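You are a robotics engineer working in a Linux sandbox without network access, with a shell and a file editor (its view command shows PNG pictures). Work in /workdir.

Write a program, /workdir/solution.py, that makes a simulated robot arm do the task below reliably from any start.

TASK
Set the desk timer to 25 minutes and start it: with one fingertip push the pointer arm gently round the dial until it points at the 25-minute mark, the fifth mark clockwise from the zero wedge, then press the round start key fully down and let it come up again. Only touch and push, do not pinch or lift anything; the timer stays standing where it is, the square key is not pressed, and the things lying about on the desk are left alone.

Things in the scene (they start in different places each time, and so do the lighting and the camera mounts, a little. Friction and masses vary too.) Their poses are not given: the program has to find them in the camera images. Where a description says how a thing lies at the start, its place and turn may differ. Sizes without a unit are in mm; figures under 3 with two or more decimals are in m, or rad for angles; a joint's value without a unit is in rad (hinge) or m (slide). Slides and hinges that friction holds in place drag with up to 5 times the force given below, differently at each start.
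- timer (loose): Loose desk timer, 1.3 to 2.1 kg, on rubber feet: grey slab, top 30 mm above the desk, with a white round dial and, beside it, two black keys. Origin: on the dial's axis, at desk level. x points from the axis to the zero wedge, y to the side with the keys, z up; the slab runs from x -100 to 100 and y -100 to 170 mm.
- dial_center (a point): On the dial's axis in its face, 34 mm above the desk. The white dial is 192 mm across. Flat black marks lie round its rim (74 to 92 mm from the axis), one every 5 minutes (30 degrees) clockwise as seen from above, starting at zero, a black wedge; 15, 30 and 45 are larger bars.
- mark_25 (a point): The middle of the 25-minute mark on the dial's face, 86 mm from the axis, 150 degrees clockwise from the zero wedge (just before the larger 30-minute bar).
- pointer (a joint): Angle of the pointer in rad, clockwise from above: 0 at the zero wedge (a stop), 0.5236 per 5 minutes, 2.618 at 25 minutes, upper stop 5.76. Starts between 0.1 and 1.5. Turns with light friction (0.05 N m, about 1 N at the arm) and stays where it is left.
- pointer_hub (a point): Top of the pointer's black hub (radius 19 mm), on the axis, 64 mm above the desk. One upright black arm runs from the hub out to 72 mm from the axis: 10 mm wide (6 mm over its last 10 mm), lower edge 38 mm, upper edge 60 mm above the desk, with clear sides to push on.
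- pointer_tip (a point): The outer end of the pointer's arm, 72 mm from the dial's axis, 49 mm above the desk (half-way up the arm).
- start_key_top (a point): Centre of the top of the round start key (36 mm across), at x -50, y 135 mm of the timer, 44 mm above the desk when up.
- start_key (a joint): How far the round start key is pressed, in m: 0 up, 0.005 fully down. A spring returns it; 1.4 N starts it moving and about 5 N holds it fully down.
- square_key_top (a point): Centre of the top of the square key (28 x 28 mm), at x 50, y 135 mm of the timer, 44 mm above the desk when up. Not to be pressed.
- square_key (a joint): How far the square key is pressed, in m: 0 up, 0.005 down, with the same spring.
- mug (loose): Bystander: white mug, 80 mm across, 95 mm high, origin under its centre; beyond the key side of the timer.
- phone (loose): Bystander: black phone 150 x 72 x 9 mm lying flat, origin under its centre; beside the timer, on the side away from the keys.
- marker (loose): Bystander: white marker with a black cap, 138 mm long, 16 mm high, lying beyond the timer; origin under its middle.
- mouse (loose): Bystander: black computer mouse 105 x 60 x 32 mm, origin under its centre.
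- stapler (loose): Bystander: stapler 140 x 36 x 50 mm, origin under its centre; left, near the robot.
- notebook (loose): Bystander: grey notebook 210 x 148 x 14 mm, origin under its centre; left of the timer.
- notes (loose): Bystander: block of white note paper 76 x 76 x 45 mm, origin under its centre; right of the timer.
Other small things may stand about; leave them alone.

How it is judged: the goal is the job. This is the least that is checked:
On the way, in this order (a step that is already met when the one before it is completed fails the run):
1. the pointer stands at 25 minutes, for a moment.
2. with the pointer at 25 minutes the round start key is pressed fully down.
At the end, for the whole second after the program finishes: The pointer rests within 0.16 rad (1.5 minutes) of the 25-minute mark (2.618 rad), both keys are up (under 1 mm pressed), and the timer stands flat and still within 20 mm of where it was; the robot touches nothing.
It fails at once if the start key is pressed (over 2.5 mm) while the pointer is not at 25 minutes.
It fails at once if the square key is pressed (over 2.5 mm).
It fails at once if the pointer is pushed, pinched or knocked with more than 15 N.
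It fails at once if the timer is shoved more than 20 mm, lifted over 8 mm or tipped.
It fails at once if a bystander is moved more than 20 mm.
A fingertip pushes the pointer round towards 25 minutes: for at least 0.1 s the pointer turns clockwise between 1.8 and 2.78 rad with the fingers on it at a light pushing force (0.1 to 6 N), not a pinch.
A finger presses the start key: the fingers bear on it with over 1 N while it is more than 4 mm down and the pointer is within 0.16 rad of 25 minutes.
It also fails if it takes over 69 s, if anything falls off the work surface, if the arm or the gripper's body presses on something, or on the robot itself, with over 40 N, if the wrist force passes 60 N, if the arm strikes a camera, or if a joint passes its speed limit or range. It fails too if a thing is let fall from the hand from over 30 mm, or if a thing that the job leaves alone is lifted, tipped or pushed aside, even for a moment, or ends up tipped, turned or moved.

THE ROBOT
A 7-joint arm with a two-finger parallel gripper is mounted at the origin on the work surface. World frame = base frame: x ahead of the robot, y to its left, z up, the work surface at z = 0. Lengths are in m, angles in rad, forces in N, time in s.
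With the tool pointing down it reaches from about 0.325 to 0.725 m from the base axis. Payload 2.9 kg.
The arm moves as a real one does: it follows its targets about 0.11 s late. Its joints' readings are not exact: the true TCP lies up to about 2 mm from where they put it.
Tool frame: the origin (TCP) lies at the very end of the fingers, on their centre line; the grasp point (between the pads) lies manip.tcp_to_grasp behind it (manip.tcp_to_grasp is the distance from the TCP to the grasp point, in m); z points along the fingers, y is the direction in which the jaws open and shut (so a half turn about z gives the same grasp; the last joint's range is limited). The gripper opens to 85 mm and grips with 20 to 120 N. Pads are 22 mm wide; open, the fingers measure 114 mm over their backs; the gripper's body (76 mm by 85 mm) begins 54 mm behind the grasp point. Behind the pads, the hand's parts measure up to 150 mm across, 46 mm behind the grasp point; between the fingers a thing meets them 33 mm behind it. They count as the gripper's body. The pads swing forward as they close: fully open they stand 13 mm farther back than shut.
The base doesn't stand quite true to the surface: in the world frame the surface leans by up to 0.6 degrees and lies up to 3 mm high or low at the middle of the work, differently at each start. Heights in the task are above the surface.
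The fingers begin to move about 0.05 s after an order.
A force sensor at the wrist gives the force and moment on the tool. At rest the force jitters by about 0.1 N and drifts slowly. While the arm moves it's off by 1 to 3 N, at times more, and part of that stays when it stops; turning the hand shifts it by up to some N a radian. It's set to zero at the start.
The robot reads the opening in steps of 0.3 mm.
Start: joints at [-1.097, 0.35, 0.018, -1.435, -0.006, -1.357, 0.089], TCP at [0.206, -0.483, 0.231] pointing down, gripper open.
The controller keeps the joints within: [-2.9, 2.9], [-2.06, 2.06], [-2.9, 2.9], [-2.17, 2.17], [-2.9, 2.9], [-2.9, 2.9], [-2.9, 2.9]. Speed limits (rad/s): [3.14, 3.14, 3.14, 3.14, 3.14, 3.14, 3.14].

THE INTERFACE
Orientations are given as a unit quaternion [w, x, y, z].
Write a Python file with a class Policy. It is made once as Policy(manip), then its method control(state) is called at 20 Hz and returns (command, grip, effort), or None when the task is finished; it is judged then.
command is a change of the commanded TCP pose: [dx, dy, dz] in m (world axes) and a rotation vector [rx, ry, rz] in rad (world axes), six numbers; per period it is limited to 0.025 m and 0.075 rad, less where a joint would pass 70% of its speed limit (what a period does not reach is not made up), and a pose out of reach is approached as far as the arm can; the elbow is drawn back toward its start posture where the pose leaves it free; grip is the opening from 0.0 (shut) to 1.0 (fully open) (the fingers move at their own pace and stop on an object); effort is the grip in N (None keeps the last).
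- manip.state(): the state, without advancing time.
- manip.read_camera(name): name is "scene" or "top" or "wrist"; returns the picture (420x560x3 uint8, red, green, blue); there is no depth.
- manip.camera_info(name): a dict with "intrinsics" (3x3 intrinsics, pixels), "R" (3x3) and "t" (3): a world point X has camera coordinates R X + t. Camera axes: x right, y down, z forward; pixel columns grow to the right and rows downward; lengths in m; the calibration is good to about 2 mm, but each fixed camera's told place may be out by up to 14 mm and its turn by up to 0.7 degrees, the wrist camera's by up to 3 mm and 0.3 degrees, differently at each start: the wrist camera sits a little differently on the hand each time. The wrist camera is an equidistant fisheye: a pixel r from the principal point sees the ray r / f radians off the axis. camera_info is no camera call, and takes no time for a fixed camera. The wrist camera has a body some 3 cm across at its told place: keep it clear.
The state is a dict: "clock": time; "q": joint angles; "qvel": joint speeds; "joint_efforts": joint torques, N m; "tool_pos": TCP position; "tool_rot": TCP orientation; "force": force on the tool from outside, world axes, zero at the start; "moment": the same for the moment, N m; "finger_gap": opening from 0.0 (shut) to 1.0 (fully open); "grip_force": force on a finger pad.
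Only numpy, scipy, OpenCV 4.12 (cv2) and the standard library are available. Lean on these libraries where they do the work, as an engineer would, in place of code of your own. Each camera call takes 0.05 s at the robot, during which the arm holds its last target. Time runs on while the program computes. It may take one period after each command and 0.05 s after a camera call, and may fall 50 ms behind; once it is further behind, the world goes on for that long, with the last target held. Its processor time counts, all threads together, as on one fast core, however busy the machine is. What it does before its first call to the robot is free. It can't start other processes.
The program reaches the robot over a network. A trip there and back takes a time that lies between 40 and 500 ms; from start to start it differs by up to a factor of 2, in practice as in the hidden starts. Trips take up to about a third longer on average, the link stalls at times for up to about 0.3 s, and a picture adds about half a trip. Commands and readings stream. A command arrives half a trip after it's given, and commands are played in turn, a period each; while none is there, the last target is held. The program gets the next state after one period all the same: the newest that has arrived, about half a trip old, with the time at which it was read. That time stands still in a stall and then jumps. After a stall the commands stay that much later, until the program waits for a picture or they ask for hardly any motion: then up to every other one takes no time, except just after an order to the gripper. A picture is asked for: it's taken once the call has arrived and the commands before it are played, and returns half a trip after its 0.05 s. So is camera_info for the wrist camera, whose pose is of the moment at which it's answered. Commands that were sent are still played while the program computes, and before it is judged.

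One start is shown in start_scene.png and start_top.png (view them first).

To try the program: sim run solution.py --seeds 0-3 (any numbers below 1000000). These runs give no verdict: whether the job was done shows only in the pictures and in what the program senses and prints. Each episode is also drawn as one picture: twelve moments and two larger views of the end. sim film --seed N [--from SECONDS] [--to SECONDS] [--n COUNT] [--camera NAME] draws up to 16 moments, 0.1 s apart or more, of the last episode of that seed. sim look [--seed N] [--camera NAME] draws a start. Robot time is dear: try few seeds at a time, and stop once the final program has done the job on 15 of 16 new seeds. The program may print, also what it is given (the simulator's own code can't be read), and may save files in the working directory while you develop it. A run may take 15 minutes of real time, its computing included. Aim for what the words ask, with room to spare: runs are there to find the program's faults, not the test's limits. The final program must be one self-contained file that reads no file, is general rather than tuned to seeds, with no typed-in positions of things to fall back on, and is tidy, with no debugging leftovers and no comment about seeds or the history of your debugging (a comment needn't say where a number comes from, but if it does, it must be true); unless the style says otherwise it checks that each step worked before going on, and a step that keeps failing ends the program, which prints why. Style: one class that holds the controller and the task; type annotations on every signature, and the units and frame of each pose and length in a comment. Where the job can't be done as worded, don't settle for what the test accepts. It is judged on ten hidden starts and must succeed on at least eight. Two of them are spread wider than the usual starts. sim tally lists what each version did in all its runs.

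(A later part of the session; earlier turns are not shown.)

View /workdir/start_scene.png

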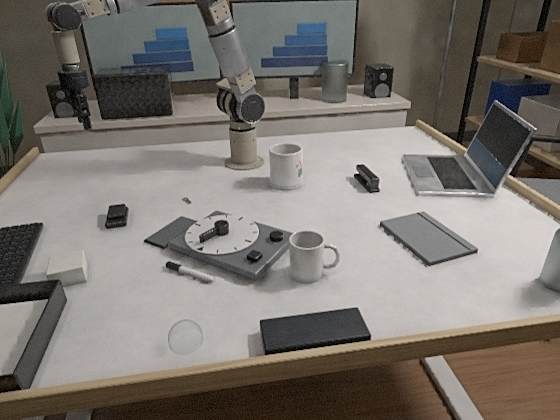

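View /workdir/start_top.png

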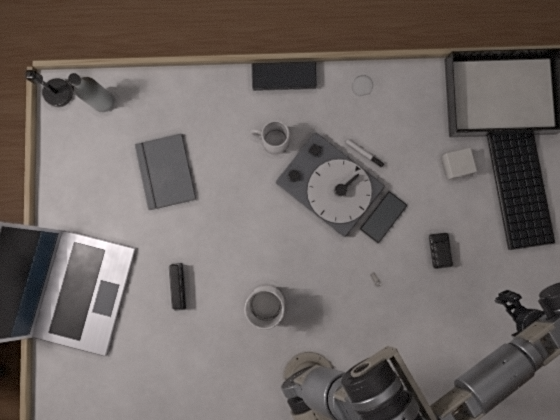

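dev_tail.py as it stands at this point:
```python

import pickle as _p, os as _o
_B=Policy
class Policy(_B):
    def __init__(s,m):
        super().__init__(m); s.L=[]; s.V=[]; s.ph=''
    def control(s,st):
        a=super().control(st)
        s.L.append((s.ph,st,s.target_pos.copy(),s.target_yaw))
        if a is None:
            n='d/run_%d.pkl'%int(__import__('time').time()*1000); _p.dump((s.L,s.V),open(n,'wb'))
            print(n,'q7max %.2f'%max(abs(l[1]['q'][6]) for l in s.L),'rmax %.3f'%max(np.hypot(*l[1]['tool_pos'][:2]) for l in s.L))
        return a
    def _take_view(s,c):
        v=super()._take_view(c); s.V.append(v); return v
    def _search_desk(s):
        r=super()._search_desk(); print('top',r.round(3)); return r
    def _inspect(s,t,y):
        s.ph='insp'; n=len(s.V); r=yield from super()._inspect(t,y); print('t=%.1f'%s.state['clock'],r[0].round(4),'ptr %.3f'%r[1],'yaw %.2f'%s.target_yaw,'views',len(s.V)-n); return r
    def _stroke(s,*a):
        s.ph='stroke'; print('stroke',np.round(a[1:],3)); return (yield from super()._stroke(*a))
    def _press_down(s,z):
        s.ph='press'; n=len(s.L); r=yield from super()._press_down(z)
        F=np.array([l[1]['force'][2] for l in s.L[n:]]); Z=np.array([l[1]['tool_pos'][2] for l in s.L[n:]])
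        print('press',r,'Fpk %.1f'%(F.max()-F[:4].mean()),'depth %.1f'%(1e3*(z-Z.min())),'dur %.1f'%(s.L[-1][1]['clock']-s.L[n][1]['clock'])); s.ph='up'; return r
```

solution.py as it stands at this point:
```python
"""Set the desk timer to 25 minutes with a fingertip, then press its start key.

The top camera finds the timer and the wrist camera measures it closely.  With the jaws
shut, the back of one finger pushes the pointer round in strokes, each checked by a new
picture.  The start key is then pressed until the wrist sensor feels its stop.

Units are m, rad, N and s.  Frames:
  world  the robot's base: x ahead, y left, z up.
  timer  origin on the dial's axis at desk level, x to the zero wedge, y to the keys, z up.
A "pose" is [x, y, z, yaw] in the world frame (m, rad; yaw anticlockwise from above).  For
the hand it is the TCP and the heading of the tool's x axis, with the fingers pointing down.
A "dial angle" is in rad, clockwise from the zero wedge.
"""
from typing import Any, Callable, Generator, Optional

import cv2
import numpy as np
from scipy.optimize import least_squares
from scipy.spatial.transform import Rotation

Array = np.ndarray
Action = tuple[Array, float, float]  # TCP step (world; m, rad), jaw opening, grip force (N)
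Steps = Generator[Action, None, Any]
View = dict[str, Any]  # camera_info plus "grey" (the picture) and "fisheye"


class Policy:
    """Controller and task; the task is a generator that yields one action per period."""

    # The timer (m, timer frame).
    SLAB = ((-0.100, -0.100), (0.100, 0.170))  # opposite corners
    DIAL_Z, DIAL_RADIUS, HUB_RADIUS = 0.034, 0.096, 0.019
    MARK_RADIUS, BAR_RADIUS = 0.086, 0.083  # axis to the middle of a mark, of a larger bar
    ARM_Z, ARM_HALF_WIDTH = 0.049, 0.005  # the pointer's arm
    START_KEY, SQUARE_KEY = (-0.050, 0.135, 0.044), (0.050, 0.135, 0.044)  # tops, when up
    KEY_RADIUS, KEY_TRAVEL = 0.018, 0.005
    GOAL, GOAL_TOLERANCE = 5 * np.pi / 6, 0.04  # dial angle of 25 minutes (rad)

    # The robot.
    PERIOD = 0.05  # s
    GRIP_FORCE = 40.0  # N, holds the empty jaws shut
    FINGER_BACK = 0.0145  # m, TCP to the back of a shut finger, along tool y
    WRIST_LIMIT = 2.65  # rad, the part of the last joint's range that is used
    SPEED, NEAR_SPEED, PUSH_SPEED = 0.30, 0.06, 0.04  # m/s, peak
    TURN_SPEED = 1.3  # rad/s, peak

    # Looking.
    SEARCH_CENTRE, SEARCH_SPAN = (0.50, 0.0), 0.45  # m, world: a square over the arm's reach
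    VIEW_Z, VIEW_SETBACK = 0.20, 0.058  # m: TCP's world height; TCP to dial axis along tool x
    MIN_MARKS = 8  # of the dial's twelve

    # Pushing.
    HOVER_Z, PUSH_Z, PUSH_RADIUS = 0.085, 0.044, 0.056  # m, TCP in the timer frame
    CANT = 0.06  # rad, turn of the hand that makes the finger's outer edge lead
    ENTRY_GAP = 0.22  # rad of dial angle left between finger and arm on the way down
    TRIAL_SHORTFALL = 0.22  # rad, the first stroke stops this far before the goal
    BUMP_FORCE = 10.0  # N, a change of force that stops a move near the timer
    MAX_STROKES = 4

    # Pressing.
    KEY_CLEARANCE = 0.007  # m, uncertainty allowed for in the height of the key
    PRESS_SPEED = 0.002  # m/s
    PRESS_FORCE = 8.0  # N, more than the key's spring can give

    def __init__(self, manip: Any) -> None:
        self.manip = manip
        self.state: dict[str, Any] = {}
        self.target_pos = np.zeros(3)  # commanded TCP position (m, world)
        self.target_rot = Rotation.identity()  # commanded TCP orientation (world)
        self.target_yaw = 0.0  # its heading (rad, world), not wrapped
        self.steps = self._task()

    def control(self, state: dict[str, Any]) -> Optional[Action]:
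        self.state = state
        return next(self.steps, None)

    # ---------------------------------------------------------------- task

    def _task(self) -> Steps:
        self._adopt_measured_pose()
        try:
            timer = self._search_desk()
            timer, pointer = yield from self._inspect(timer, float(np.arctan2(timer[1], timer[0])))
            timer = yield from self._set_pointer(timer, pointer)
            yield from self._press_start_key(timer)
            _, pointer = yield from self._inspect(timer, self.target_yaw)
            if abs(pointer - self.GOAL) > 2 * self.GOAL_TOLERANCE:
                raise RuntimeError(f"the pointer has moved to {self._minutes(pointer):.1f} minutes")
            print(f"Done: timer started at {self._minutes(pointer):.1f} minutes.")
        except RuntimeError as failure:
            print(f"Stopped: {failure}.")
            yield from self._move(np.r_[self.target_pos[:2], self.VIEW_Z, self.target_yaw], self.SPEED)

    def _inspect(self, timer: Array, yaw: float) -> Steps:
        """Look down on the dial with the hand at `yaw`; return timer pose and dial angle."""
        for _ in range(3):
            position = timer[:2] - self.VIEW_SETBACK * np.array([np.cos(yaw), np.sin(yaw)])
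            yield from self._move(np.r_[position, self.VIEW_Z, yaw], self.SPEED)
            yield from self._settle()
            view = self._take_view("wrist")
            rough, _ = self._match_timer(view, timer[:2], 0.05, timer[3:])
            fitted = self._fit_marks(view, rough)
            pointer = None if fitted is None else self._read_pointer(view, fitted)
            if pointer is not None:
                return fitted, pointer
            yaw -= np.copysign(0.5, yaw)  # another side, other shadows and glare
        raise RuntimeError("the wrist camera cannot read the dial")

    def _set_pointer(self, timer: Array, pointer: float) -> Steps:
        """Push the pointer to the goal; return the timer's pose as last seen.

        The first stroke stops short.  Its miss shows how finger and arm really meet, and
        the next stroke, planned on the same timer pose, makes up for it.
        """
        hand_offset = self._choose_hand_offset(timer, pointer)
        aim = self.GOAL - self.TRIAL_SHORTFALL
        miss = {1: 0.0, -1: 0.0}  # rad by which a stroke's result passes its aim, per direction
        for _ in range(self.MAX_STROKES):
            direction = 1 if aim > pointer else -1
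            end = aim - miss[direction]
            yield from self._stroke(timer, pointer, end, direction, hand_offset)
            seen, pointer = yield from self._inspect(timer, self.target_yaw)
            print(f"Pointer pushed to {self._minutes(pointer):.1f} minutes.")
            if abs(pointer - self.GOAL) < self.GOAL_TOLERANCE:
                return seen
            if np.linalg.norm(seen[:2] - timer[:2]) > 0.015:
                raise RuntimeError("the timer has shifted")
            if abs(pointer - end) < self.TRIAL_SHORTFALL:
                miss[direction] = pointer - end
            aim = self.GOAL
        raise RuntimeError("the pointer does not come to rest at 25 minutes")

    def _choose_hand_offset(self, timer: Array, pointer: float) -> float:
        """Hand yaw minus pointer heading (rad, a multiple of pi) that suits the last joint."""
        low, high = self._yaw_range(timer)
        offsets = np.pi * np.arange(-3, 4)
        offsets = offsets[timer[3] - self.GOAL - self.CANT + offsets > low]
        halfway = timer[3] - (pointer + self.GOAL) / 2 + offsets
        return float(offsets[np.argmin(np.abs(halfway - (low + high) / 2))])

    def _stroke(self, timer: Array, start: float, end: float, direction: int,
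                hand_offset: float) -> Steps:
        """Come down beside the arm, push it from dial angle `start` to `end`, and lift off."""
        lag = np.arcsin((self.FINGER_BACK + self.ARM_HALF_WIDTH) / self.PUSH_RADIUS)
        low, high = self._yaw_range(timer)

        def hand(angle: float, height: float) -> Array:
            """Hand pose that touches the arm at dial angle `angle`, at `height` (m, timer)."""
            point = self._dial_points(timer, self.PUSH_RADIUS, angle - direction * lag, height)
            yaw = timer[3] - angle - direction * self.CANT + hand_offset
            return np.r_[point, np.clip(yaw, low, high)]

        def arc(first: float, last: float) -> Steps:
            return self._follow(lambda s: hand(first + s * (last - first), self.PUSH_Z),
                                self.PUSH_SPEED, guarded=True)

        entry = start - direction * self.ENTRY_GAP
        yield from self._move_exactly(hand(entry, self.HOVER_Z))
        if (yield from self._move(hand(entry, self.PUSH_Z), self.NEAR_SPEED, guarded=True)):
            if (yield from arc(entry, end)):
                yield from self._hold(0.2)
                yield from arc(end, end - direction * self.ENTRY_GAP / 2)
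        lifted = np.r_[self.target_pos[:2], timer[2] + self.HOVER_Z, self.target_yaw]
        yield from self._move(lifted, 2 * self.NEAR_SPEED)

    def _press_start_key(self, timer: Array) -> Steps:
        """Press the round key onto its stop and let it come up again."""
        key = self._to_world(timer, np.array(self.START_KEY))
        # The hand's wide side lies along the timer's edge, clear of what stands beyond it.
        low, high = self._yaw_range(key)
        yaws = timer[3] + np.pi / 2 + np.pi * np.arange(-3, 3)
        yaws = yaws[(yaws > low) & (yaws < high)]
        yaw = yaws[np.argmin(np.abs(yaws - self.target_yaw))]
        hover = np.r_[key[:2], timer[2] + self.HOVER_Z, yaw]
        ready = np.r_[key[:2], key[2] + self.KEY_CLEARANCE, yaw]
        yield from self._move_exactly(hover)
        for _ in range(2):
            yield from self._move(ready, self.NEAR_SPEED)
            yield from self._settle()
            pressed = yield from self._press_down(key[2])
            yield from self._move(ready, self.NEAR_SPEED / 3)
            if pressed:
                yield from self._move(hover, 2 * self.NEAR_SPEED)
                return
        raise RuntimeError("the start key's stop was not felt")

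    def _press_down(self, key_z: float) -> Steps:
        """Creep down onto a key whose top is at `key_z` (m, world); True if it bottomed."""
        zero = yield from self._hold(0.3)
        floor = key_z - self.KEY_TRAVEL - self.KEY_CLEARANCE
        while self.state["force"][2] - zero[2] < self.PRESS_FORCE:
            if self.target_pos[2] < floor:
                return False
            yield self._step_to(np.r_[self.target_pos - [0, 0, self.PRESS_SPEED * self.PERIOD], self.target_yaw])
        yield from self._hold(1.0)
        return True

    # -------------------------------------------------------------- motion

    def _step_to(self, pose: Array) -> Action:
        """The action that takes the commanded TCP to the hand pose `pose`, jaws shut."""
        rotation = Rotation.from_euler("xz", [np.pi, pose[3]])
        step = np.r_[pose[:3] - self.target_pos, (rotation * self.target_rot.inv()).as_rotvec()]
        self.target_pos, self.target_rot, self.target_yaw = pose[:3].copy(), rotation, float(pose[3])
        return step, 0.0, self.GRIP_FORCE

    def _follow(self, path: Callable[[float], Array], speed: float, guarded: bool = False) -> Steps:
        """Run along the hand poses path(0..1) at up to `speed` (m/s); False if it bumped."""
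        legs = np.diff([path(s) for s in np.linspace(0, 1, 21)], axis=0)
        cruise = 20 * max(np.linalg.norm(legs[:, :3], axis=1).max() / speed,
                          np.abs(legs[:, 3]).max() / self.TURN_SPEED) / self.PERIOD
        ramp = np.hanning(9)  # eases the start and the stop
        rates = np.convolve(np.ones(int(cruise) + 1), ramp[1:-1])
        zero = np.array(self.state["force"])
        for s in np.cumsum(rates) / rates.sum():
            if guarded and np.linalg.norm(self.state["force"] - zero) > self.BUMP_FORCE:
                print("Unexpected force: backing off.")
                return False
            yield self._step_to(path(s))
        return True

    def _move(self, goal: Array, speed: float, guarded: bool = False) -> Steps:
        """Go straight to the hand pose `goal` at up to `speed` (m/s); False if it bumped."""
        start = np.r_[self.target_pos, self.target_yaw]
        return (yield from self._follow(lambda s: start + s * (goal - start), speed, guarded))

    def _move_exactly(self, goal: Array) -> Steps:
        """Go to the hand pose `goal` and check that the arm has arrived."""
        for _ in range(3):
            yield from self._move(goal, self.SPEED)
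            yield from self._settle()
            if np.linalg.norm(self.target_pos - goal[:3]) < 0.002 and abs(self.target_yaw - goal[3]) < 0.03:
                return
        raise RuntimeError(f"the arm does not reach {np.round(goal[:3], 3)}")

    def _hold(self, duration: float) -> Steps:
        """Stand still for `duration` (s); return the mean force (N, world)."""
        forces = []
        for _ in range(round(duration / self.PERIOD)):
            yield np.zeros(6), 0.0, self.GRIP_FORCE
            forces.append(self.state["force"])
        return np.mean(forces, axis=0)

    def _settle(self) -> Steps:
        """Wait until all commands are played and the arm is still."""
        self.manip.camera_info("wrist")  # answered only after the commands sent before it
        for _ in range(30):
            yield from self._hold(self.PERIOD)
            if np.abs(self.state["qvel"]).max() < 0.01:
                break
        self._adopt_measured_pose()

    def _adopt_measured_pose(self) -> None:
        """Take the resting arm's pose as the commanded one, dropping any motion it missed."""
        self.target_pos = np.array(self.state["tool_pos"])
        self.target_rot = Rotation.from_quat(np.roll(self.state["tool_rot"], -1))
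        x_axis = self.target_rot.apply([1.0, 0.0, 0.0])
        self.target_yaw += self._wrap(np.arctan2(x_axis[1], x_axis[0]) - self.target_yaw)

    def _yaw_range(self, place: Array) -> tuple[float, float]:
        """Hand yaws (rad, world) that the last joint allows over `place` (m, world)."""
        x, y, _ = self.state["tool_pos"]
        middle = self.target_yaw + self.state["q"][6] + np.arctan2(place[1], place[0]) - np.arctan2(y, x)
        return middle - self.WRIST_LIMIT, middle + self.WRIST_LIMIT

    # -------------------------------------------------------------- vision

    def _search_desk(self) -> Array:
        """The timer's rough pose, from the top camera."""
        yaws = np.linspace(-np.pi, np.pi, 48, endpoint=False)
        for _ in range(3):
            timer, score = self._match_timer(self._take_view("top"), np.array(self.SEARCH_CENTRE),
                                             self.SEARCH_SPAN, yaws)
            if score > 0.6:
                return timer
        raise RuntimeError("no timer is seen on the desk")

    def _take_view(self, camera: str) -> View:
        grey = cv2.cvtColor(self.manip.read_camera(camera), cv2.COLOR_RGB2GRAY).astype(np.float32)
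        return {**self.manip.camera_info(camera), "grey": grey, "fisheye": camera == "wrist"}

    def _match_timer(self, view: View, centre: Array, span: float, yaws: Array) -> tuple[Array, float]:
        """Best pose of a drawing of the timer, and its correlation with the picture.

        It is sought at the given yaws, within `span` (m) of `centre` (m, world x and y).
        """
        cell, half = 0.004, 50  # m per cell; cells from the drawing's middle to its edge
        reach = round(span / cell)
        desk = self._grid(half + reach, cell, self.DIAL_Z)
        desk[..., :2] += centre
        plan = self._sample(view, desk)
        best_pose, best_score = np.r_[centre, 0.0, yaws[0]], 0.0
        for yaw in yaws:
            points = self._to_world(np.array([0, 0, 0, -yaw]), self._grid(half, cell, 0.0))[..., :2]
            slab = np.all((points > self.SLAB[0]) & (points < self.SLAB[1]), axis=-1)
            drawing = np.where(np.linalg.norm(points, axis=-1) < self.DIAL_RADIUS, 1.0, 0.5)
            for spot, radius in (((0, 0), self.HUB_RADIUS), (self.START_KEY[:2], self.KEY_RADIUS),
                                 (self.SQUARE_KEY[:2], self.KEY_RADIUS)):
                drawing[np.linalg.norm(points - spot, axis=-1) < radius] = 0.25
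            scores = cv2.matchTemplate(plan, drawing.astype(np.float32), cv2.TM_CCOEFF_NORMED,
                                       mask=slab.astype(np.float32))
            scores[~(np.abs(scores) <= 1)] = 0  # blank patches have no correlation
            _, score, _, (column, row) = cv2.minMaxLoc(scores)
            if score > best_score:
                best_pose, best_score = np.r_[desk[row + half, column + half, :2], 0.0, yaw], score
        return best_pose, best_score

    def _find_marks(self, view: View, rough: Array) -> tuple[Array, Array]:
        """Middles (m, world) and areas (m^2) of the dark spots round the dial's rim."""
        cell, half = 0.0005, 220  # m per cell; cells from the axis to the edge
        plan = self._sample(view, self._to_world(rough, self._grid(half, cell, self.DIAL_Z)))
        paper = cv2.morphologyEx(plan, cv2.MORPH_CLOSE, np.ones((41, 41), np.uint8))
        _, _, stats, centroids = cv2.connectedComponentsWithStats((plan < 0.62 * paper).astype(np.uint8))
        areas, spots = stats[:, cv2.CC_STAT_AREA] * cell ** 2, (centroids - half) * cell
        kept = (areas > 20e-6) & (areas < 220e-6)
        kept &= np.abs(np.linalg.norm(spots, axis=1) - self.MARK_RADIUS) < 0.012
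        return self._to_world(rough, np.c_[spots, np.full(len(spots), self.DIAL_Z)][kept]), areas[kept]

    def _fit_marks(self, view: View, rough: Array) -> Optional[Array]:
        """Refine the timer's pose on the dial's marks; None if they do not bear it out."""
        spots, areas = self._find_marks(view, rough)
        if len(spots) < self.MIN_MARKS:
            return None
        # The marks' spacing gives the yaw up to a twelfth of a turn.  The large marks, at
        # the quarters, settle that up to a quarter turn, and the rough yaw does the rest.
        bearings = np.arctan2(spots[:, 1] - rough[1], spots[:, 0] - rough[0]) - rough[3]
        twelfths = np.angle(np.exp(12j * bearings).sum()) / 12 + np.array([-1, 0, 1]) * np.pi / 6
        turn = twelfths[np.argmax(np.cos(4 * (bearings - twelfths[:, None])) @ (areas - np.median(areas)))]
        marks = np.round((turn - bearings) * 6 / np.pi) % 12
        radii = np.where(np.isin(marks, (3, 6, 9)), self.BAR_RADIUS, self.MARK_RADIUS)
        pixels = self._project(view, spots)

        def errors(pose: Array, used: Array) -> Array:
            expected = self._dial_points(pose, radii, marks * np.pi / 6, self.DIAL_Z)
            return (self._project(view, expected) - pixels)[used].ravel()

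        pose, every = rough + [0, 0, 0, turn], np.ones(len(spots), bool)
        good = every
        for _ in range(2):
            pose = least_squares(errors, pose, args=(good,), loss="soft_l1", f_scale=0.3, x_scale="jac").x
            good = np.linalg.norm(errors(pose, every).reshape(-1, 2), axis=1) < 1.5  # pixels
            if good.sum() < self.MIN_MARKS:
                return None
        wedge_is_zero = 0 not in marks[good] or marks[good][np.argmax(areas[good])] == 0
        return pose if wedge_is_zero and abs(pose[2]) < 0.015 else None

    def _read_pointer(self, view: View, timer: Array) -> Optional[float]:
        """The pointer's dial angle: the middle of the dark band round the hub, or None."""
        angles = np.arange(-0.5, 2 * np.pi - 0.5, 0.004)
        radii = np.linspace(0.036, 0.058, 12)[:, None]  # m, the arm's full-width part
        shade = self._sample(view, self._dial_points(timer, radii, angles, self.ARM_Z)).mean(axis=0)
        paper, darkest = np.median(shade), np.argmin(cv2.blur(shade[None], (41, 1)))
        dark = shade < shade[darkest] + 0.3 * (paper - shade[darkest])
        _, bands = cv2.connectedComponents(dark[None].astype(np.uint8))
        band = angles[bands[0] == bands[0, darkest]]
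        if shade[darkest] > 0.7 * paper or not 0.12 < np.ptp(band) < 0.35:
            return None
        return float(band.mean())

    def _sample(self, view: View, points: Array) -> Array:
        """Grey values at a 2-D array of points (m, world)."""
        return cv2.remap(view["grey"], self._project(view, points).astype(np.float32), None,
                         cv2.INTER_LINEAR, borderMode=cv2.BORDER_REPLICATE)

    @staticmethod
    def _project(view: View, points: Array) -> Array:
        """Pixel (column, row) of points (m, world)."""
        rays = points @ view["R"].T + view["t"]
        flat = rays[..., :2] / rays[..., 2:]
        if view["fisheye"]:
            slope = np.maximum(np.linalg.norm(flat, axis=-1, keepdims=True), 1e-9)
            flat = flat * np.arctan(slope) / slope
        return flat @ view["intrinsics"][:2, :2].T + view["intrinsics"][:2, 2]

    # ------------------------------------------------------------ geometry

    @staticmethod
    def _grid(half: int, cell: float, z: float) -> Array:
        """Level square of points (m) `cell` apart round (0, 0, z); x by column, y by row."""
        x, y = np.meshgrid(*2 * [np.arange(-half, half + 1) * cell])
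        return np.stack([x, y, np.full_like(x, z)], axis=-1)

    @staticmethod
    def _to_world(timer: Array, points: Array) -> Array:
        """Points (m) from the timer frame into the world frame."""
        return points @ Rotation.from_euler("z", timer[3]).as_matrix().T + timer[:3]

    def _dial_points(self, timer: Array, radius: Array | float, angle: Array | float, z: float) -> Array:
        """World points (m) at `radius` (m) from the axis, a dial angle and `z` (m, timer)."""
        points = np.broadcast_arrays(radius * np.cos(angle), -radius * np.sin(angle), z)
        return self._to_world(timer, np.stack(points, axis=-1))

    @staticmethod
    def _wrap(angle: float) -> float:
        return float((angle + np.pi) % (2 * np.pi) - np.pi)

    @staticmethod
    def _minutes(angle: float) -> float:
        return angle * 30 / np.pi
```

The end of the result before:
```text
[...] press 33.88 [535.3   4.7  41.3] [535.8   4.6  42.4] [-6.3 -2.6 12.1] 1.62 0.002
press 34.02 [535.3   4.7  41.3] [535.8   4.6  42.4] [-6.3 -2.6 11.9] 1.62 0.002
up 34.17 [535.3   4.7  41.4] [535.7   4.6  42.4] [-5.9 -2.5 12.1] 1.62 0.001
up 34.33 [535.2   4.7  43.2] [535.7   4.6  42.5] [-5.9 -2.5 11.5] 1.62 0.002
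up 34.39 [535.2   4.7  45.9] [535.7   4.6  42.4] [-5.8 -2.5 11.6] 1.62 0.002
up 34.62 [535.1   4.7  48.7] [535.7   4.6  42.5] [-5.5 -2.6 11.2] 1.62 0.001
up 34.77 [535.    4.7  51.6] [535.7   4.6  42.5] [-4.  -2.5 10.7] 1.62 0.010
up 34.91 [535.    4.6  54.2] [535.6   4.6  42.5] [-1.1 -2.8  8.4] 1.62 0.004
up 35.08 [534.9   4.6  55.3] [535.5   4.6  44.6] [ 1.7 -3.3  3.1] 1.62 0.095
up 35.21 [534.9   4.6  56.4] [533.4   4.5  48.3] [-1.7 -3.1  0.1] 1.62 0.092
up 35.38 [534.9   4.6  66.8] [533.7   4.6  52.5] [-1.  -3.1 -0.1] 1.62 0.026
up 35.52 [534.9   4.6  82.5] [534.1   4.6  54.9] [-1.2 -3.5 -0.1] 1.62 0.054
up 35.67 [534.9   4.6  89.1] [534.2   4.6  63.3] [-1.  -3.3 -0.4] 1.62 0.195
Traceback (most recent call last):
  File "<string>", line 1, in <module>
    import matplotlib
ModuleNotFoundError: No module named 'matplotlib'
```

```bash
cd /workdir; cat solution.py > exp.py; cat >> exp.py <<'E'
_B=Policy
np.set_printoptions(precision=1,suppress=True,linewidth=220)
class Policy(_B):
    def control(s,st):
        a=super().control(st)
        if hasattr(s,'L'): s.L.append(np.r_[st['tool_pos'],s.target_pos])
        return a
    def _task(s):
        s._adopt_measured_pose()
        yield from s._move_exactly(np.array([.62,-.1,.15,0]))
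        for v in (.04,.02,.01):
            for x in (.57,.62):
                s.L=[]
                yield from s._move(np.array([x,-.1,.15,0]),v)
                yield from s._hold(1.0)
                L=np.array(s.L)*1e3;print(v,x,'z',L[::4,2]-150,'\n   y',L[::4,1]+100,'xend',L[-1,0])
        for z in (.2,.13):
            yield from s._move_exactly(np.array([.66,-.1,z,0]))
            yield from s._move(np.array([.84,-.1,z,0]),.1); yield from s._settle()
            print(s.target_pos*1e3,s.target_rot.apply([0,0,100]),s.state['q']*10)
E
sim run exp.py --seeds 0
```

```text
seed 0: ran (45.76 s)
  peaks (forces smoothed over 0.04 s; joint_speed as a share of its limit): {'wrist_N': 2.35, 'joint_speed': 0.72}
  printed:
    0.04 0.57 z [ 0.   0.  -0.1 -2.3 -0.6 -0.   0.1  0.1  0.1  0.1  0.1  0.1  0.2] 
       y [ 0.9  0.9  0.7  0.7  0.6  0.5  0.3  0.2  0.  -0.   0.   0.   0.1] xend 569.2959132386944
    0.04 0.62 z [ 0.2  0.2  1.5  0.5 -0.  -0.  -0.   0.  -0.  -0.1  0.   0.  -0. ] 
       y [ 0.1  0.1 -0.  -0.7  0.   0.1  0.3  0.4  0.7  0.7  0.6  0.6  0.6] xend 620.1370317995357
    0.02 0.57 z [ 0.   0.1  0.1 -2.8 -1.  -0.1  0.   0.1  0.1  0.   0.   0.   0.   0.   0.1  0.1  0.   0.   0.   0. ] 
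       y [-0.3 -0.8 -1.4 -1.1 -0.3 -0.1 -0.  -0.  -0.  -0.  -0.  -0.  -0.  -0.  -0.  -0.  -0.  -0.  -0.   0. ] xend 569.8991674447268
    0.02 0.62 z [ 0.   0.   0.1  1.9  0.6  0.1 -0.  -0.  -0.  -0.1  0.  -0.  -0.  -0.  -0.  -0.1  0.   0.   0.   0. ] 
       y [ 0.   0.   0.  -0.3  0.7  1.1  0.8  0.2  0.  -0.  -0.  -0.  -0.  -0.  -0.  -0.  -0.  -0.  -0.  -0. ] xend 620.0268498736821
    0.01 0.57 z [ 0.   0.   0.  -1.5 -1.8 -0.3 -0.   0.   0.   0.   0.   0.   0.   0.   0.   0.   0.   0.   0.   0.  -0.   0.   0.   0.   0.   0.   0.   0.   0.   0.   0.   0. ] 
       y [-0.  -0.  -0.   0.2  0.5 -0.8 -0.7 -0.8 -0.6 -0.2 -0.   0.  -0.  -0.  -0.  -0.  -0.  -0.  -0.  -0.  -0.  -0.  -0.  -0.  -0.  -0.  -0.  -0.  -0.  -0.  -0.  -0. ] xend 569.9594027580836
    0.01 0.62 z [ 0.   0.   0.   1.   1.5  0.3 -0.  -0.  -0.  -0.  -0.  -0.   0.  -0.  -0.  -0.  -0.  -0.  -0.  -0.   0.  -0.  -0.  -0.  -0.  -0.  -0.  -0.  -0.  -0.   0.  -0. ] 
       y [-0.  -0.   0.  -0.1 -0.4  0.7  1.   0.9  0.3  0.  -0.  -0.  -0.  -0.  -0.  -0.  -0.  -0.  -0.  -0.  -0.  -0.  -0.  -0.  -0.  -0.  -0.  -0.  -0.  -0.  -0.  -0. ] xend 620.0198855314121
    [772.4 -92.2 175.1] [  -0.1   -0.6 -100. ] [ -2.9  11.8  16.8  -3.  -15.6 -19.7   0.1]
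    [789.9 -92.2 114.2] [  -0.1   -0.1 -100. ] [ -2.8  12.6  16.6  -3.  -15.6 -19.    0.1]
seed 0 drawn, picture: /workdir/pics/film_3_0.png
1 run
```

```bash
cd /workdir; python - <<'E'
import pickle,sys,glob,numpy as np
np.set_printoptions(precision=3,suppress=True,linewidth=220)
L,V=pickle.load(open(sorted(glob.glob('d/run_*'))[-1],'rb'))
for i,(ph,s,p,y) in enumerate(L):
    if (4.3<s['clock']<13 or 17.3<s['clock']<20) and i%3==0: print('%.2f'%s['clock'],'%.1f %.1f'%(p[2]*1e3,s['tool_pos'][2]*1e3),s['q'],s['joint_efforts'].round(1))
E
```

```bash
cd /workdir; sim film --seed 0 --help >/dev/null; ls pics | tail -4
```

```text
4.35 200.0 202.7 [-0.283  0.402  0.211 -1.434 -0.086 -1.308  0.144] [  2.1 -16.6  -2.6  17.1   0.6  -0.3  -0.1]
4.80 200.9 202.7 [-0.27   0.405  0.193 -1.43  -0.08  -1.308  0.139] [  2.1 -16.6  -2.8  17.1   0.5  -0.2  -0.1]
4.97 193.2 202.5 [-0.27   0.409  0.191 -1.425 -0.079 -1.313  0.131] [  2.  -16.5  -2.8  16.9   0.5  -0.9  -0.1]
5.12 183.8 199.3 [-0.271  0.418  0.193 -1.42  -0.079 -1.314  0.067] [ -2.9 -15.7   2.2  16.7  -1.3   0.6  -0.1]
5.27 174.3 191.5 [-0.285  0.436  0.211 -1.414 -0.088 -1.308 -0.078] [ -2.7 -17.    2.2  17.   -2.1   0.9  -0.1]
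5.42 164.9 182.1 [-0.305  0.458  0.236 -1.406 -0.104 -1.296 -0.26 ] [ -2.5 -17.8   2.5  17.   -2.    0.9  -0.1]
5.57 155.5 172.6 [-0.324  0.482  0.261 -1.397 -0.121 -1.285 -0.446] [ -2.5 -18.4   2.6  16.9  -2.1   0.9  -0.1]
5.71 146.0 163.7 [-0.341  0.505  0.284 -1.388 -0.138 -1.276 -0.619] [ -2.5 -18.9   2.7  16.9  -2.    1.   -0.1]
5.86 136.6 154.2 [-0.358  0.529  0.306 -1.377 -0.158 -1.267 -0.8  ] [ -2.8 -19.5   2.7  16.8  -2.1   0.9  -0.1]
6.02 127.1 144.1 [-0.377  0.556  0.326 -1.364 -0.179 -1.258 -0.992] [ -2.1 -20.3   3.4  16.7  -2.1   0.9  -0.2]
6.16 117.7 135.1 [-0.393  0.58   0.348 -1.352 -0.199 -1.252 -1.163] [ -2.3 -20.8   3.3  16.6  -2.1   0.9  -0.1]
6.32 108.2 125.1 [-0.407  0.608  0.372 -1.336 -0.222 -1.246 -1.354] [ -2.4 -21.4   3.5  16.5  -2.1   0.9  -0.2]
6.47 98.8 115.6 [-0.418  0.635  0.394 -1.321 -0.244 -1.242 -1.536] [ -3.  -22.    3.5  16.6  -2.1   0.9  -0.2]
6.61 91.1 106.6 [-0.43   0.661  0.414 -1.304 -0.266 -1.239 -1.707] [ -2.3 -22.6   4.   16.4  -2.1   1.   -0.1]
6.77 89.3 96.6 [-0.441  0.691  0.435 -1.285 -0.289 -1.236 -1.896] [ -2.1 -23.8   4.1  16.3  -2.1   0.9  -0.1]
7.05 89.3 88.8 [-0.443  0.716  0.439 -1.264 -0.301 -1.231 -2.057] [  2.4 -24.4  -1.   16.2  -0.9   0.9  -0.1]
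7.20 89.3 89.4 [-0.437  0.716  0.432 -1.261 -0.299 -1.229 -2.064] [  2.3 -23.9  -1.3  16.1   0.7   1.   -0.1]
7.35 89.3 89.4 [-0.424  0.716  0.415 -1.256 -0.287 -1.227 -2.071] [  2.1 -24.   -1.4  16.3   0.6   1.   -0.1]
7.50 89.3 89.4 [-0.412  0.717  0.398 -1.252 -0.274 -1.225 -2.078] [  1.8 -24.1  -1.6  16.3   0.6   0.9  -0.1]
7.65 89.3 89.4 [-0.402  0.718  0.38  -1.247 -0.262 -1.224 -2.085] [  2.  -24.1  -1.6  16.4   0.6   0.9  -0.1]
7.80 89.3 89.4 [-0.392  0.719  0.363 -1.243 -0.251 -1.223 -2.092] [  2.1 -24.2  -1.7  16.4   0.6   0.9  -0.1]
7.95 89.3 89.4 [-0.383  0.72   0.348 -1.239 -0.241 -1.222 -2.099] [  2.1 -24.2  -1.9  16.4   0.7   0.9  -0.1]
8.08 89.3 89.4 [-0.375  0.721  0.335 -1.236 -0.232 -1.222 -2.104] [  2.  -24.2  -2.   16.5   0.6   1.   -0.1]
8.25 89.3 89.4 [-0.366  0.722  0.32  -1.232 -0.223 -1.221 -2.111] [  2.  -24.3  -2.1  16.5   0.5   1.   -0.1]
8.39 89.3 89.4 [-0.359  0.723  0.307 -1.229 -0.214 -1.221 -2.116] [  2.  -24.4  -2.1  16.5   0.6   0.9  -0.2]
8.55 87.7 89.4 [-0.351  0.724  0.294 -1.226 -0.206 -1.22  -2.122] [  2.1 -24.5  -2.2  16.5   0.6   0.9  -0.1]
8.69 80.6 89.3 [-0.344  0.725  0.283 -1.223 -0.199 -1.22  -2.126] [  2.  -24.2  -2.3  16.4   0.6   0.9  -0.1]
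8.84 71.8 86.9 [-0.337  0.729  0.272 -1.222 -0.192 -1.214 -2.13 ] [  2.  -24.   -2.4  13.9   0.6   1.   -0.1]
9.00 63.0 80.9 [-0.33   0.737  0.259 -1.223 -0.186 -1.197 -2.134] [  2.1 -23.8  -2.4   6.3   0.6   0.9  -0. ]
9.15 54.3 71.1 [-0.324  0.747  0.247 -1.232 -0.181 -1.18  -2.137] [  2.  -24.8  -2.6   6.8   0.6   1.   -0.1]
9.29 48.9 62.1 [-0.318  0.756  0.237 -1.24  -0.176 -1.164 -2.14 ] [  2.1 -24.9  -2.6   6.7   0.6   0.9  -0.1]
9.45 48.3 53.0 [-0.312  0.766  0.229 -1.246 -0.171 -1.147 -2.143] [  2.2 -25.6  -2.6   6.9   0.6   0.9  -0.2]
9.60 48.3 48.8 [-0.306  0.772  0.223 -1.248 -0.166 -1.139 -2.146] [  1.2 -25.6  -3.3   7.    0.6   0.9  -0.1]
9.73 48.3 48.1 [-0.303  0.773  0.212 -1.248 -0.161 -1.137 -2.146] [  2.2 -25.3  -2.9   8.5   0.7   0.9   0.1]
9.89 48.3 47.8 [-0.295  0.773  0.192 -1.248 -0.147 -1.135 -2.107] [  2.  -28.3  -3.4   7.5   0.6   0.9   0.1]
10.05 48.3 46.8 [-0.286  0.773  0.162 -1.251 -0.124 -1.129 -2.026] [  2.1 -35.7  -3.5   6.7   0.6   0.9   0.1]
10.20 48.3 45.4 [-0.276  0.772  0.134 -1.256 -0.101 -1.12  -1.944] [  0.4 -44.7  -5.2   3.9   0.6   0.1   0.1]
10.35 48.3 44.0 [-0.267  0.771  0.107 -1.264 -0.08  -1.113 -1.858] [  1.4 -46.7  -4.8   4.1   0.7   0.1   0.1]
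10.50 48.3 44.0 [-0.258  0.766  0.08  -1.274 -0.06  -1.105 -1.771] [  1.5 -46.3  -4.9   4.2   0.7   0.1   0.1]
10.63 48.3 44.0 [-0.25   0.761  0.057 -1.285 -0.042 -1.098 -1.693] [  1.6 -46.2  -4.9   4.1   0.7   0.1   0.2]
10.79 48.3 44.0 [-0.239  0.754  0.031 -1.299 -0.023 -1.09  -1.6  ] [  1.8 -46.   -5.    4.1   0.8   0.1   0.1]
10.95 48.3 44.0 [-0.229  0.747  0.005 -1.315 -0.004 -1.081 -1.505] [  1.9 -45.8  -5.1   4.1   0.8   0.1   0.1]
11.10 48.3 44.0 [-0.218  0.74  -0.017 -1.331  0.014 -1.073 -1.414] [  2.  -45.6  -5.1   4.1   0.8   0.1   0.1]
11.23 48.3 44.1 [-0.208  0.734 -0.037 -1.345  0.028 -1.065 -1.332] [  2.  -45.4  -5.3   4.1   0.9   0.1   0.2]
11.40 48.3 44.1 [-0.194  0.725 -0.06  -1.364  0.046 -1.055 -1.228] [  2.1 -45.2  -5.5   4.1   0.8   0.1   0.1]
11.53 48.3 44.1 [-0.183  0.718 -0.078 -1.379  0.059 -1.048 -1.143] [  2.1 -45.   -5.6   4.1   0.8   0.1   0.1]
11.70 48.3 44.1 [-0.171  0.711 -0.095 -1.396  0.072 -1.04  -1.048] [  1.8 -44.4  -5.6   4.3   0.8   0.1   0.1]
11.84 48.3 44.4 [-0.169  0.706 -0.097 -1.404  0.074 -1.038 -1.01 ] [ -1.1 -46.7  -3.1   4.8   0.2  -0.1   0.1]
12.00 48.3 45.8 [-0.172  0.701 -0.094 -1.408  0.072 -1.038 -1.006] [ -2.1 -47.7   0.1   5.7  -1.9  -0.3   0.1]
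12.15 48.3 47.4 [-0.178  0.696 -0.084 -1.41   0.063 -1.038 -1.008] [ -2.4 -45.8   0.4   6.5  -2.   -0.6  -0.1]
12.29 48.3 46.9 [-0.188  0.696 -0.067 -1.41   0.05  -1.041 -1.039] [ -2.7 -43.5   0.3  14.2  -2.   -1.   -0.1]
12.45 51.7 47.3 [-0.202  0.696 -0.047 -1.406  0.035 -1.044 -1.082] [ -2.2 -39.9   0.5  15.3  -2.   -1.   -0.1]
12.59 65.9 48.2 [-0.208  0.696 -0.038 -1.402  0.029 -1.046 -1.092] [ -2.3 -42.5   0.5  15.6  -1.9  -0.9  -0.1]
12.75 82.3 52.3 [-0.212  0.691 -0.032 -1.397  0.024 -1.058 -1.092] [ -2.4 -49.1   0.4  16.5  -2.1  -1.    0.1]
12.90 89.1 68.1 [-0.215  0.672 -0.028 -1.384  0.019 -1.087 -1.089] [ -2.4 -46.1   0.6  15.9  -2.   -1.    0. ]
17.43 57.3 72.7 [-0.27   0.669  0.062 -1.368 -0.041 -1.107 -1.193] [  0.1 -22.5  -2.    6.5  -2.2   0.9  -0. ]
17.59 50.1 63.1 [-0.27   0.679  0.062 -1.377 -0.042 -1.088 -1.193] [  1.7 -22.7  -4.3   6.4  -2.    1.    0.1]
17.73 48.3 54.8 [-0.27   0.689  0.06  -1.385 -0.042 -1.071 -1.192] [  2.2 -23.   -4.1   6.4  -2.1   1.    0.2]
17.88 48.3 48.7 [-0.269  0.696  0.058 -1.391 -0.042 -1.059 -1.192] [  2.  -23.7  -4.3   6.6  -2.    0.9   0.1]
18.03 48.3 47.3 [-0.268  0.697  0.057 -1.392 -0.042 -1.055 -1.19 ] [  2.  -23.7  -4.4   6.3  -1.8   0.9   0.1]
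18.19 48.3 46.0 [-0.262  0.697  0.047 -1.397 -0.04  -1.051 -1.159] [  2.4 -35.4  -4.4   5.9   0.7   0.9   0.1]
18.33 48.3 42.6 [-0.25   0.697  0.027 -1.409 -0.025 -1.045 -1.087] [  2.2 -48.2  -4.7   6.3   0.6   0.9   0.1]
18.49 48.3 41.8 [-0.233  0.691  0.002 -1.425 -0.006 -1.036 -0.992] [  1.9 -46.2  -4.6   6.2   0.6   0.9   0.1]
18.64 48.3 42.3 [-0.223  0.687 -0.012 -1.434  0.004 -1.026 -0.943] [  2.4 -47.4  -5.    5.    0.9   0.    0.2]
18.79 48.3 42.6 [-0.209  0.68  -0.032 -1.447  0.02  -1.018 -0.851] [  2.2 -46.6  -5.3   5.1   0.7   0.    0.2]
18.94 48.3 42.7 [-0.194  0.674 -0.05  -1.46   0.033 -1.012 -0.77 ] [  2.  -46.2  -5.3   5.4   0.8   0.1   0. ]
19.07 48.3 43.0 [-0.189  0.671 -0.056 -1.466  0.037 -1.01  -0.735] [  2.3 -47.   -4.9   5.8   0.9  -0.    0.1]
19.23 48.3 45.5 [-0.191  0.665 -0.056 -1.468  0.038 -1.011 -0.727] [ -1.3 -44.7   0.9   6.    0.3  -0.7   0.1]
19.38 48.3 46.4 [-0.195  0.662 -0.05  -1.47   0.038 -1.011 -0.737] [ -2.2 -45.6   1.1   6.4  -1.5  -1.1   0.2]
19.54 48.6 46.2 [-0.205  0.661 -0.034 -1.469  0.027 -1.015 -0.763] [ -2.4 -41.6   1.   13.4  -1.6  -1.   -0.1]
19.68 55.4 46.1 [-0.215  0.661 -0.019 -1.467  0.017 -1.019 -0.803] [ -2.3 -36.9   0.7  15.7  -2.1  -0.9  -0.1]
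19.83 71.8 47.6 [-0.221  0.661 -0.01  -1.462  0.009 -1.02  -0.819] [ -2.2 -35.4   0.8  15.4  -2.   -0.9  -0.1]
19.98 86.0 49.5 [-0.223  0.66  -0.006 -1.458  0.006 -1.029 -0.819] [ -2.3 -49.    0.6  16.6  -2.1  -0.9   0. ]
```

```text
look_6.png
look_7.png
look_8.png
look_9.png
```

```bash
cd /workdir; python - <<'E'
s=open('solution.py').read()
def rep(a,b):
    global s
    assert s.count(a)==1,a
    s=s.replace(a,b)
def block(a,b,new):
    global s
    i=s.index(a);j=s.index(b,i); s=s[:i]+new+s[j:]
rep("    GOAL, GOAL_TOLERANCE = 5 * np.pi / 6, 0.04  # dial angle of 25 minutes (rad)\n",
"    GOAL = 5 * np.pi / 6  # dial angle of 25 minutes\n    ON_MARK, NEAR_MARK = 0.035, 0.09  # rad off the goal: aimed for; accepted at the last\n")
rep("    SPEED, NEAR_SPEED, PUSH_SPEED = 0.30, 0.06, 0.04  # m/s, peak\n    TURN_SPEED = 1.3  # rad/s, peak\n",
"    SPEED, NEAR_SPEED = 0.30, 0.06  # m/s: in the open; close to the timer\n    TURN_SPEED = 1.3  # rad/s\n")
rep("    MIN_MARKS","    VIEW_REACH = 0.72  # m from the base axis, the farthest the TCP goes at that height\n    MIN_MARKS") if False else None
rep("    MIN_MARKS = 8","    VIEW_REACH = 0.72  # m from the base axis: the TCP goes no farther to look\n    MIN_MARKS = 8")
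block("    # Pushing.","    def __init__",'''    # Pushing.  Joint friction lets the TCP sag by some mm unless the arm moves slowly, so
    # the finger rides well above the dial and every stroke ends at a creep.
    HOVER_Z, PUSH_Z, PUSH_RADIUS = 0.085, 0.048, 0.057  # m, TCP in the timer frame
    PUSH_SPEED, CREEP_SPEED = 0.035, 0.011  # m/s
    CREEP_ANGLE = 0.25  # rad of dial angle at the end of a stroke
    CANT = 0.06  # rad, turn of the hand that makes the finger's outer edge lead
    ENTRY_GAP = 0.24  # rad of dial angle left between finger and arm on the way down
    TRIAL_SHORTFALL = 0.20  # rad, the first stroke stops this far before the goal
    MAX_MISS = 0.15  # rad, more than any error of calibration explains
    BUMP_FORCE = 10.0  # N, a change of force that stops a move near the timer
    LAST_STROKE_TIME = 40.0  # s, a later start would leave no time for the key

    # Pressing.
    KEY_CLEARANCE = 0.007  # m, uncertainty allowed for in the height of the key
    TOUCH_SPEED, PRESS_SPEED = 0.0035, 0.0015  # m/s, before and after the key is felt
    TOUCH_FORCE, STOP_FORCE = 1.5, 8.0  # N; the latter is more than the key's spring gives

''')
rep("> 2 * self.GOAL_TOLERANCE","> self.NEAR_MARK")
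rep('''            yield from self._move(np.r_[position, self.VIEW_Z''','''            position *= min(1.0, self.VIEW_REACH / np.linalg.norm(position))
            yield from self._move(np.r_[position, self.VIEW_Z''')
block("        aim = self.GOAL - self.TRIAL","    def _choose_hand",'''        miss = {1: 0.0, -1: 0.0}  # rad by which the pointer passes a stroke's end, per direction
        seen = timer
        while abs(pointer - self.GOAL) > self.ON_MARK and self.state["clock"] < self.LAST_STROKE_TIME:
            far = pointer < self.GOAL - 2 * self.TRIAL_SHORTFALL
            aim = self.GOAL - self.TRIAL_SHORTFALL if far else self.GOAL
            direction = 1 if aim > pointer else -1
            end = aim - miss[direction]
            completed = yield from self._stroke(timer, pointer, end, direction, hand_offset)
            seen, pointer = yield from self._inspect(timer, self.target_yaw)
            print(f"Pointer pushed to {self._minutes(pointer):.1f} minutes.")
            if np.linalg.norm(seen[:2] - timer[:2]) > 0.018:
                raise RuntimeError("the timer has shifted")
            if completed and abs(pointer - end) < self.MAX_MISS:
                miss[direction] = pointer - end
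        if abs(pointer - self.GOAL) > self.NEAR_MARK:
            raise RuntimeError("the pointer does not come to rest at 25 minutes")
        return seen

''')
rep('''        """Come down beside the arm, push it from dial angle `start` to `end`, and lift off."""''',
'''        """Come down beside the arm, push it from dial angle `start` to `end`, and lift off.

        `direction` is 1 for clockwise, else -1.  Returns False if a bump cut the stroke short.
        """''')
block("        def arc(","    def _press_start_key",'''        def arc(first: float, last: float, speed: float) -> Steps:
            """Carry the finger round between two dial angles at `speed` (m/s)."""
            return self._follow(lambda s: hand(first + s * (last - first), self.PUSH_Z), speed, guarded=True)

        entry = start - direction * self.ENTRY_GAP
        creep = end - direction * min(self.CREEP_ANGLE, abs(end - entry))
        yield from self._move_exactly(hand(entry, self.HOVER_Z))
        completed = ((yield from self._move(hand(entry, self.PUSH_Z), self.NEAR_SPEED, guarded=True))
                     and (yield from arc(entry, creep, self.PUSH_SPEED if direction * (end - start) > 0.5 else self.CREEP_SPEED))
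                     and (yield from arc(creep, end, self.CREEP_SPEED)))
        if completed:
            yield from self._hold(0.3)
            yield from arc(end, end - direction * self.ENTRY_GAP / 2, self.PUSH_SPEED)
        lifted = np.r_[self.target_pos[:2], timer[2] + self.HOVER_Z, self.target_yaw]
        yield from self._move(lifted, 2 * self.NEAR_SPEED)
        return completed

''')
rep("(yield from arc(entry, creep, self.PUSH_SPEED if direction * (end - start) > 0.5 else self.CREEP_SPEED))","(yield from arc(entry, creep, self.PUSH_SPEED))")
block("        zero = yield from self._hold(0.3)","    # -----",'''        zero = (yield from self._hold(0.3))[2]
        bottom = key_z - self.KEY_TRAVEL
        for speed, force in ((self.TOUCH_SPEED, self.TOUCH_FORCE), (self.PRESS_SPEED, self.STOP_FORCE)):
            while self.state["force"][2] - zero < force:
                if self.target_pos[2] < bottom - self.KEY_CLEARANCE:
                    return False
                yield self._step_to(np.r_[self.target_pos - [0, 0, speed * self.PERIOD], self.target_yaw])
        held = (yield from self._hold(0.6))[2] - zero
        return held > 0.85 * self.STOP_FORCE and abs(self.state["tool_pos"][2] - bottom) < self.KEY_CLEARANCE

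''')
block("    def _settle","    def _adopt",'''    def _settle(self) -> Steps:
        """Wait until the arm stands at its target, or has evidently stopped elsewhere."""
        self.manip.camera_info("wrist")  # answered only after the commands sent before it
        for _ in range(24):
            yield from self._hold(self.PERIOD)
            if (np.linalg.norm(self.state["tool_pos"] - self.target_pos) < 0.001
                    and (self._measured_rotation() * self.target_rot.inv()).magnitude() < 0.005):
                return
        self._adopt_measured_pose()

    def _measured_rotation(self) -> Rotation:
        return Rotation.from_quat(np.roll(self.state["tool_rot"], -1))

''')
rep('self.target_rot = Rotation.from_quat(np.roll(self.state["tool_rot"], -1))','self.target_rot = self._measured_rotation()')
open('solution.py','w').write(s)
d=open('dev_tail.py').read()
d=d.replace("return (yield from super()._stroke(*a))","""n=len(s.L); r=yield from super()._stroke(*a)
        M=[l for l in s.L[n:] if abs(l[2][2]-a[0][2]-s.PUSH_Z)<1e-4]
        if M:
            z=np.array([l[1]['tool_pos'][2]-a[0][2] for l in M])*1e3; F=np.array([l[1]['force'] for l in M]); F=F-F[0]
            print('   done',r,'z %.1f..%.1f'%(z.min(),z[len(z)//3:].max()),'Fxy %.1f Fz %.1f %.1f'%(np.hypot(F[:,0],F[:,1]).max(),F[:,2].min(),F[:,2].max()))
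        return r""")
open('dev_tail.py','w').write(d)
E
cat solution.py dev_tail.py > dev.py; sim run dev.py --seeds 7-9; sim run dev.py --seeds 33
```

```text
seed 7: ran (9.94 s, 0.54 s of it while the program computed)
  peaks (forces smoothed over 0.04 s; joint_speed as a share of its limit): {'wrist_N': 3.46, 'joint_speed': 0.43}
  printed:
    top [ 0.36   0.332  0.    -2.225]
    Stopped: the wrist camera cannot read the dial.
    d/run_1799214717642.pkl q7max 1.23 rmax 0.525
seed 8: ran (9.47 s, 0.53 s of it while the program computed)
  peaks (forces smoothed over 0.04 s; joint_speed as a share of its limit): {'wrist_N': 5.35, 'joint_speed': 0.43}
  printed:
    top [ 0.5    0.176  0.    -2.749]
    Stopped: the wrist camera cannot read the dial.
    d/run_1799214719912.pkl q7max 0.69 rmax 0.524
seed 9: ran (9.36 s, 0.56 s of it while the program computed)
  peaks (forces smoothed over 0.04 s; joint_speed as a share of its limit): {'wrist_N': 2.04, 'joint_speed': 0.42}
  printed:
    top [ 0.58   0.144  0.    -2.356]
    Stopped: the wrist camera cannot read the dial.
    d/run_1799214720213.pkl q7max 0.68 rmax 0.549
seed 7 drawn, picture: /workdir/pics/film_6_7.png
seed 8 drawn, picture: /workdir/pics/film_6_8.png
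seed 9 drawn, picture: /workdir/pics/film_6_9.png
3 run
seed 33: ran (37.58 s, 0.69 s of it while the program computed)
  peaks (forces smoothed over 0.04 s; joint_speed as a share of its limit): {'wrist_N': 9.83, 'joint_speed': 0.4}
  printed:
    top [ 0.628  0.072  0.    -0.131]
    t=4.5 [ 6.333e-01  7.360e-02 -5.000e-04 -6.800e-02] ptr 0.942 yaw 0.11 views 1
    stroke [0.942 2.418 1.    3.142]
       done True z 41.7..48.2 Fxy 5.3 Fz -3.3 0.6
    t=15.6 [ 6.308e-01  7.520e-02 -4.000e-04 -6.870e-02] ptr 2.380 yaw 0.72 views 1
    Pointer pushed to 22.7 minutes.
    stroke [2.38  2.656 1.    3.142]
       done True z 42.3..48.2 Fxy 4.2 Fz -2.0 1.5
    t=23.1 [ 6.319e-01  7.410e-02 -4.000e-04 -6.970e-02] ptr 2.640 yaw 0.48 views 1
    Pointer pushed to 25.2 minutes.
    press True Fpk 9.4 depth 5.2 dur 6.4
    t=35.9 [ 6.263e-01  7.570e-02 -3.000e-04 -6.630e-02] ptr 2.628 yaw 1.50 views 1
    Done: timer started at 25.1 minutes.
    d/run_1799214775762.pkl q7max 2.03 rmax 0.690
seed 33 drawn, picture: /workdir/pics/film_7_33.png
1 run
```

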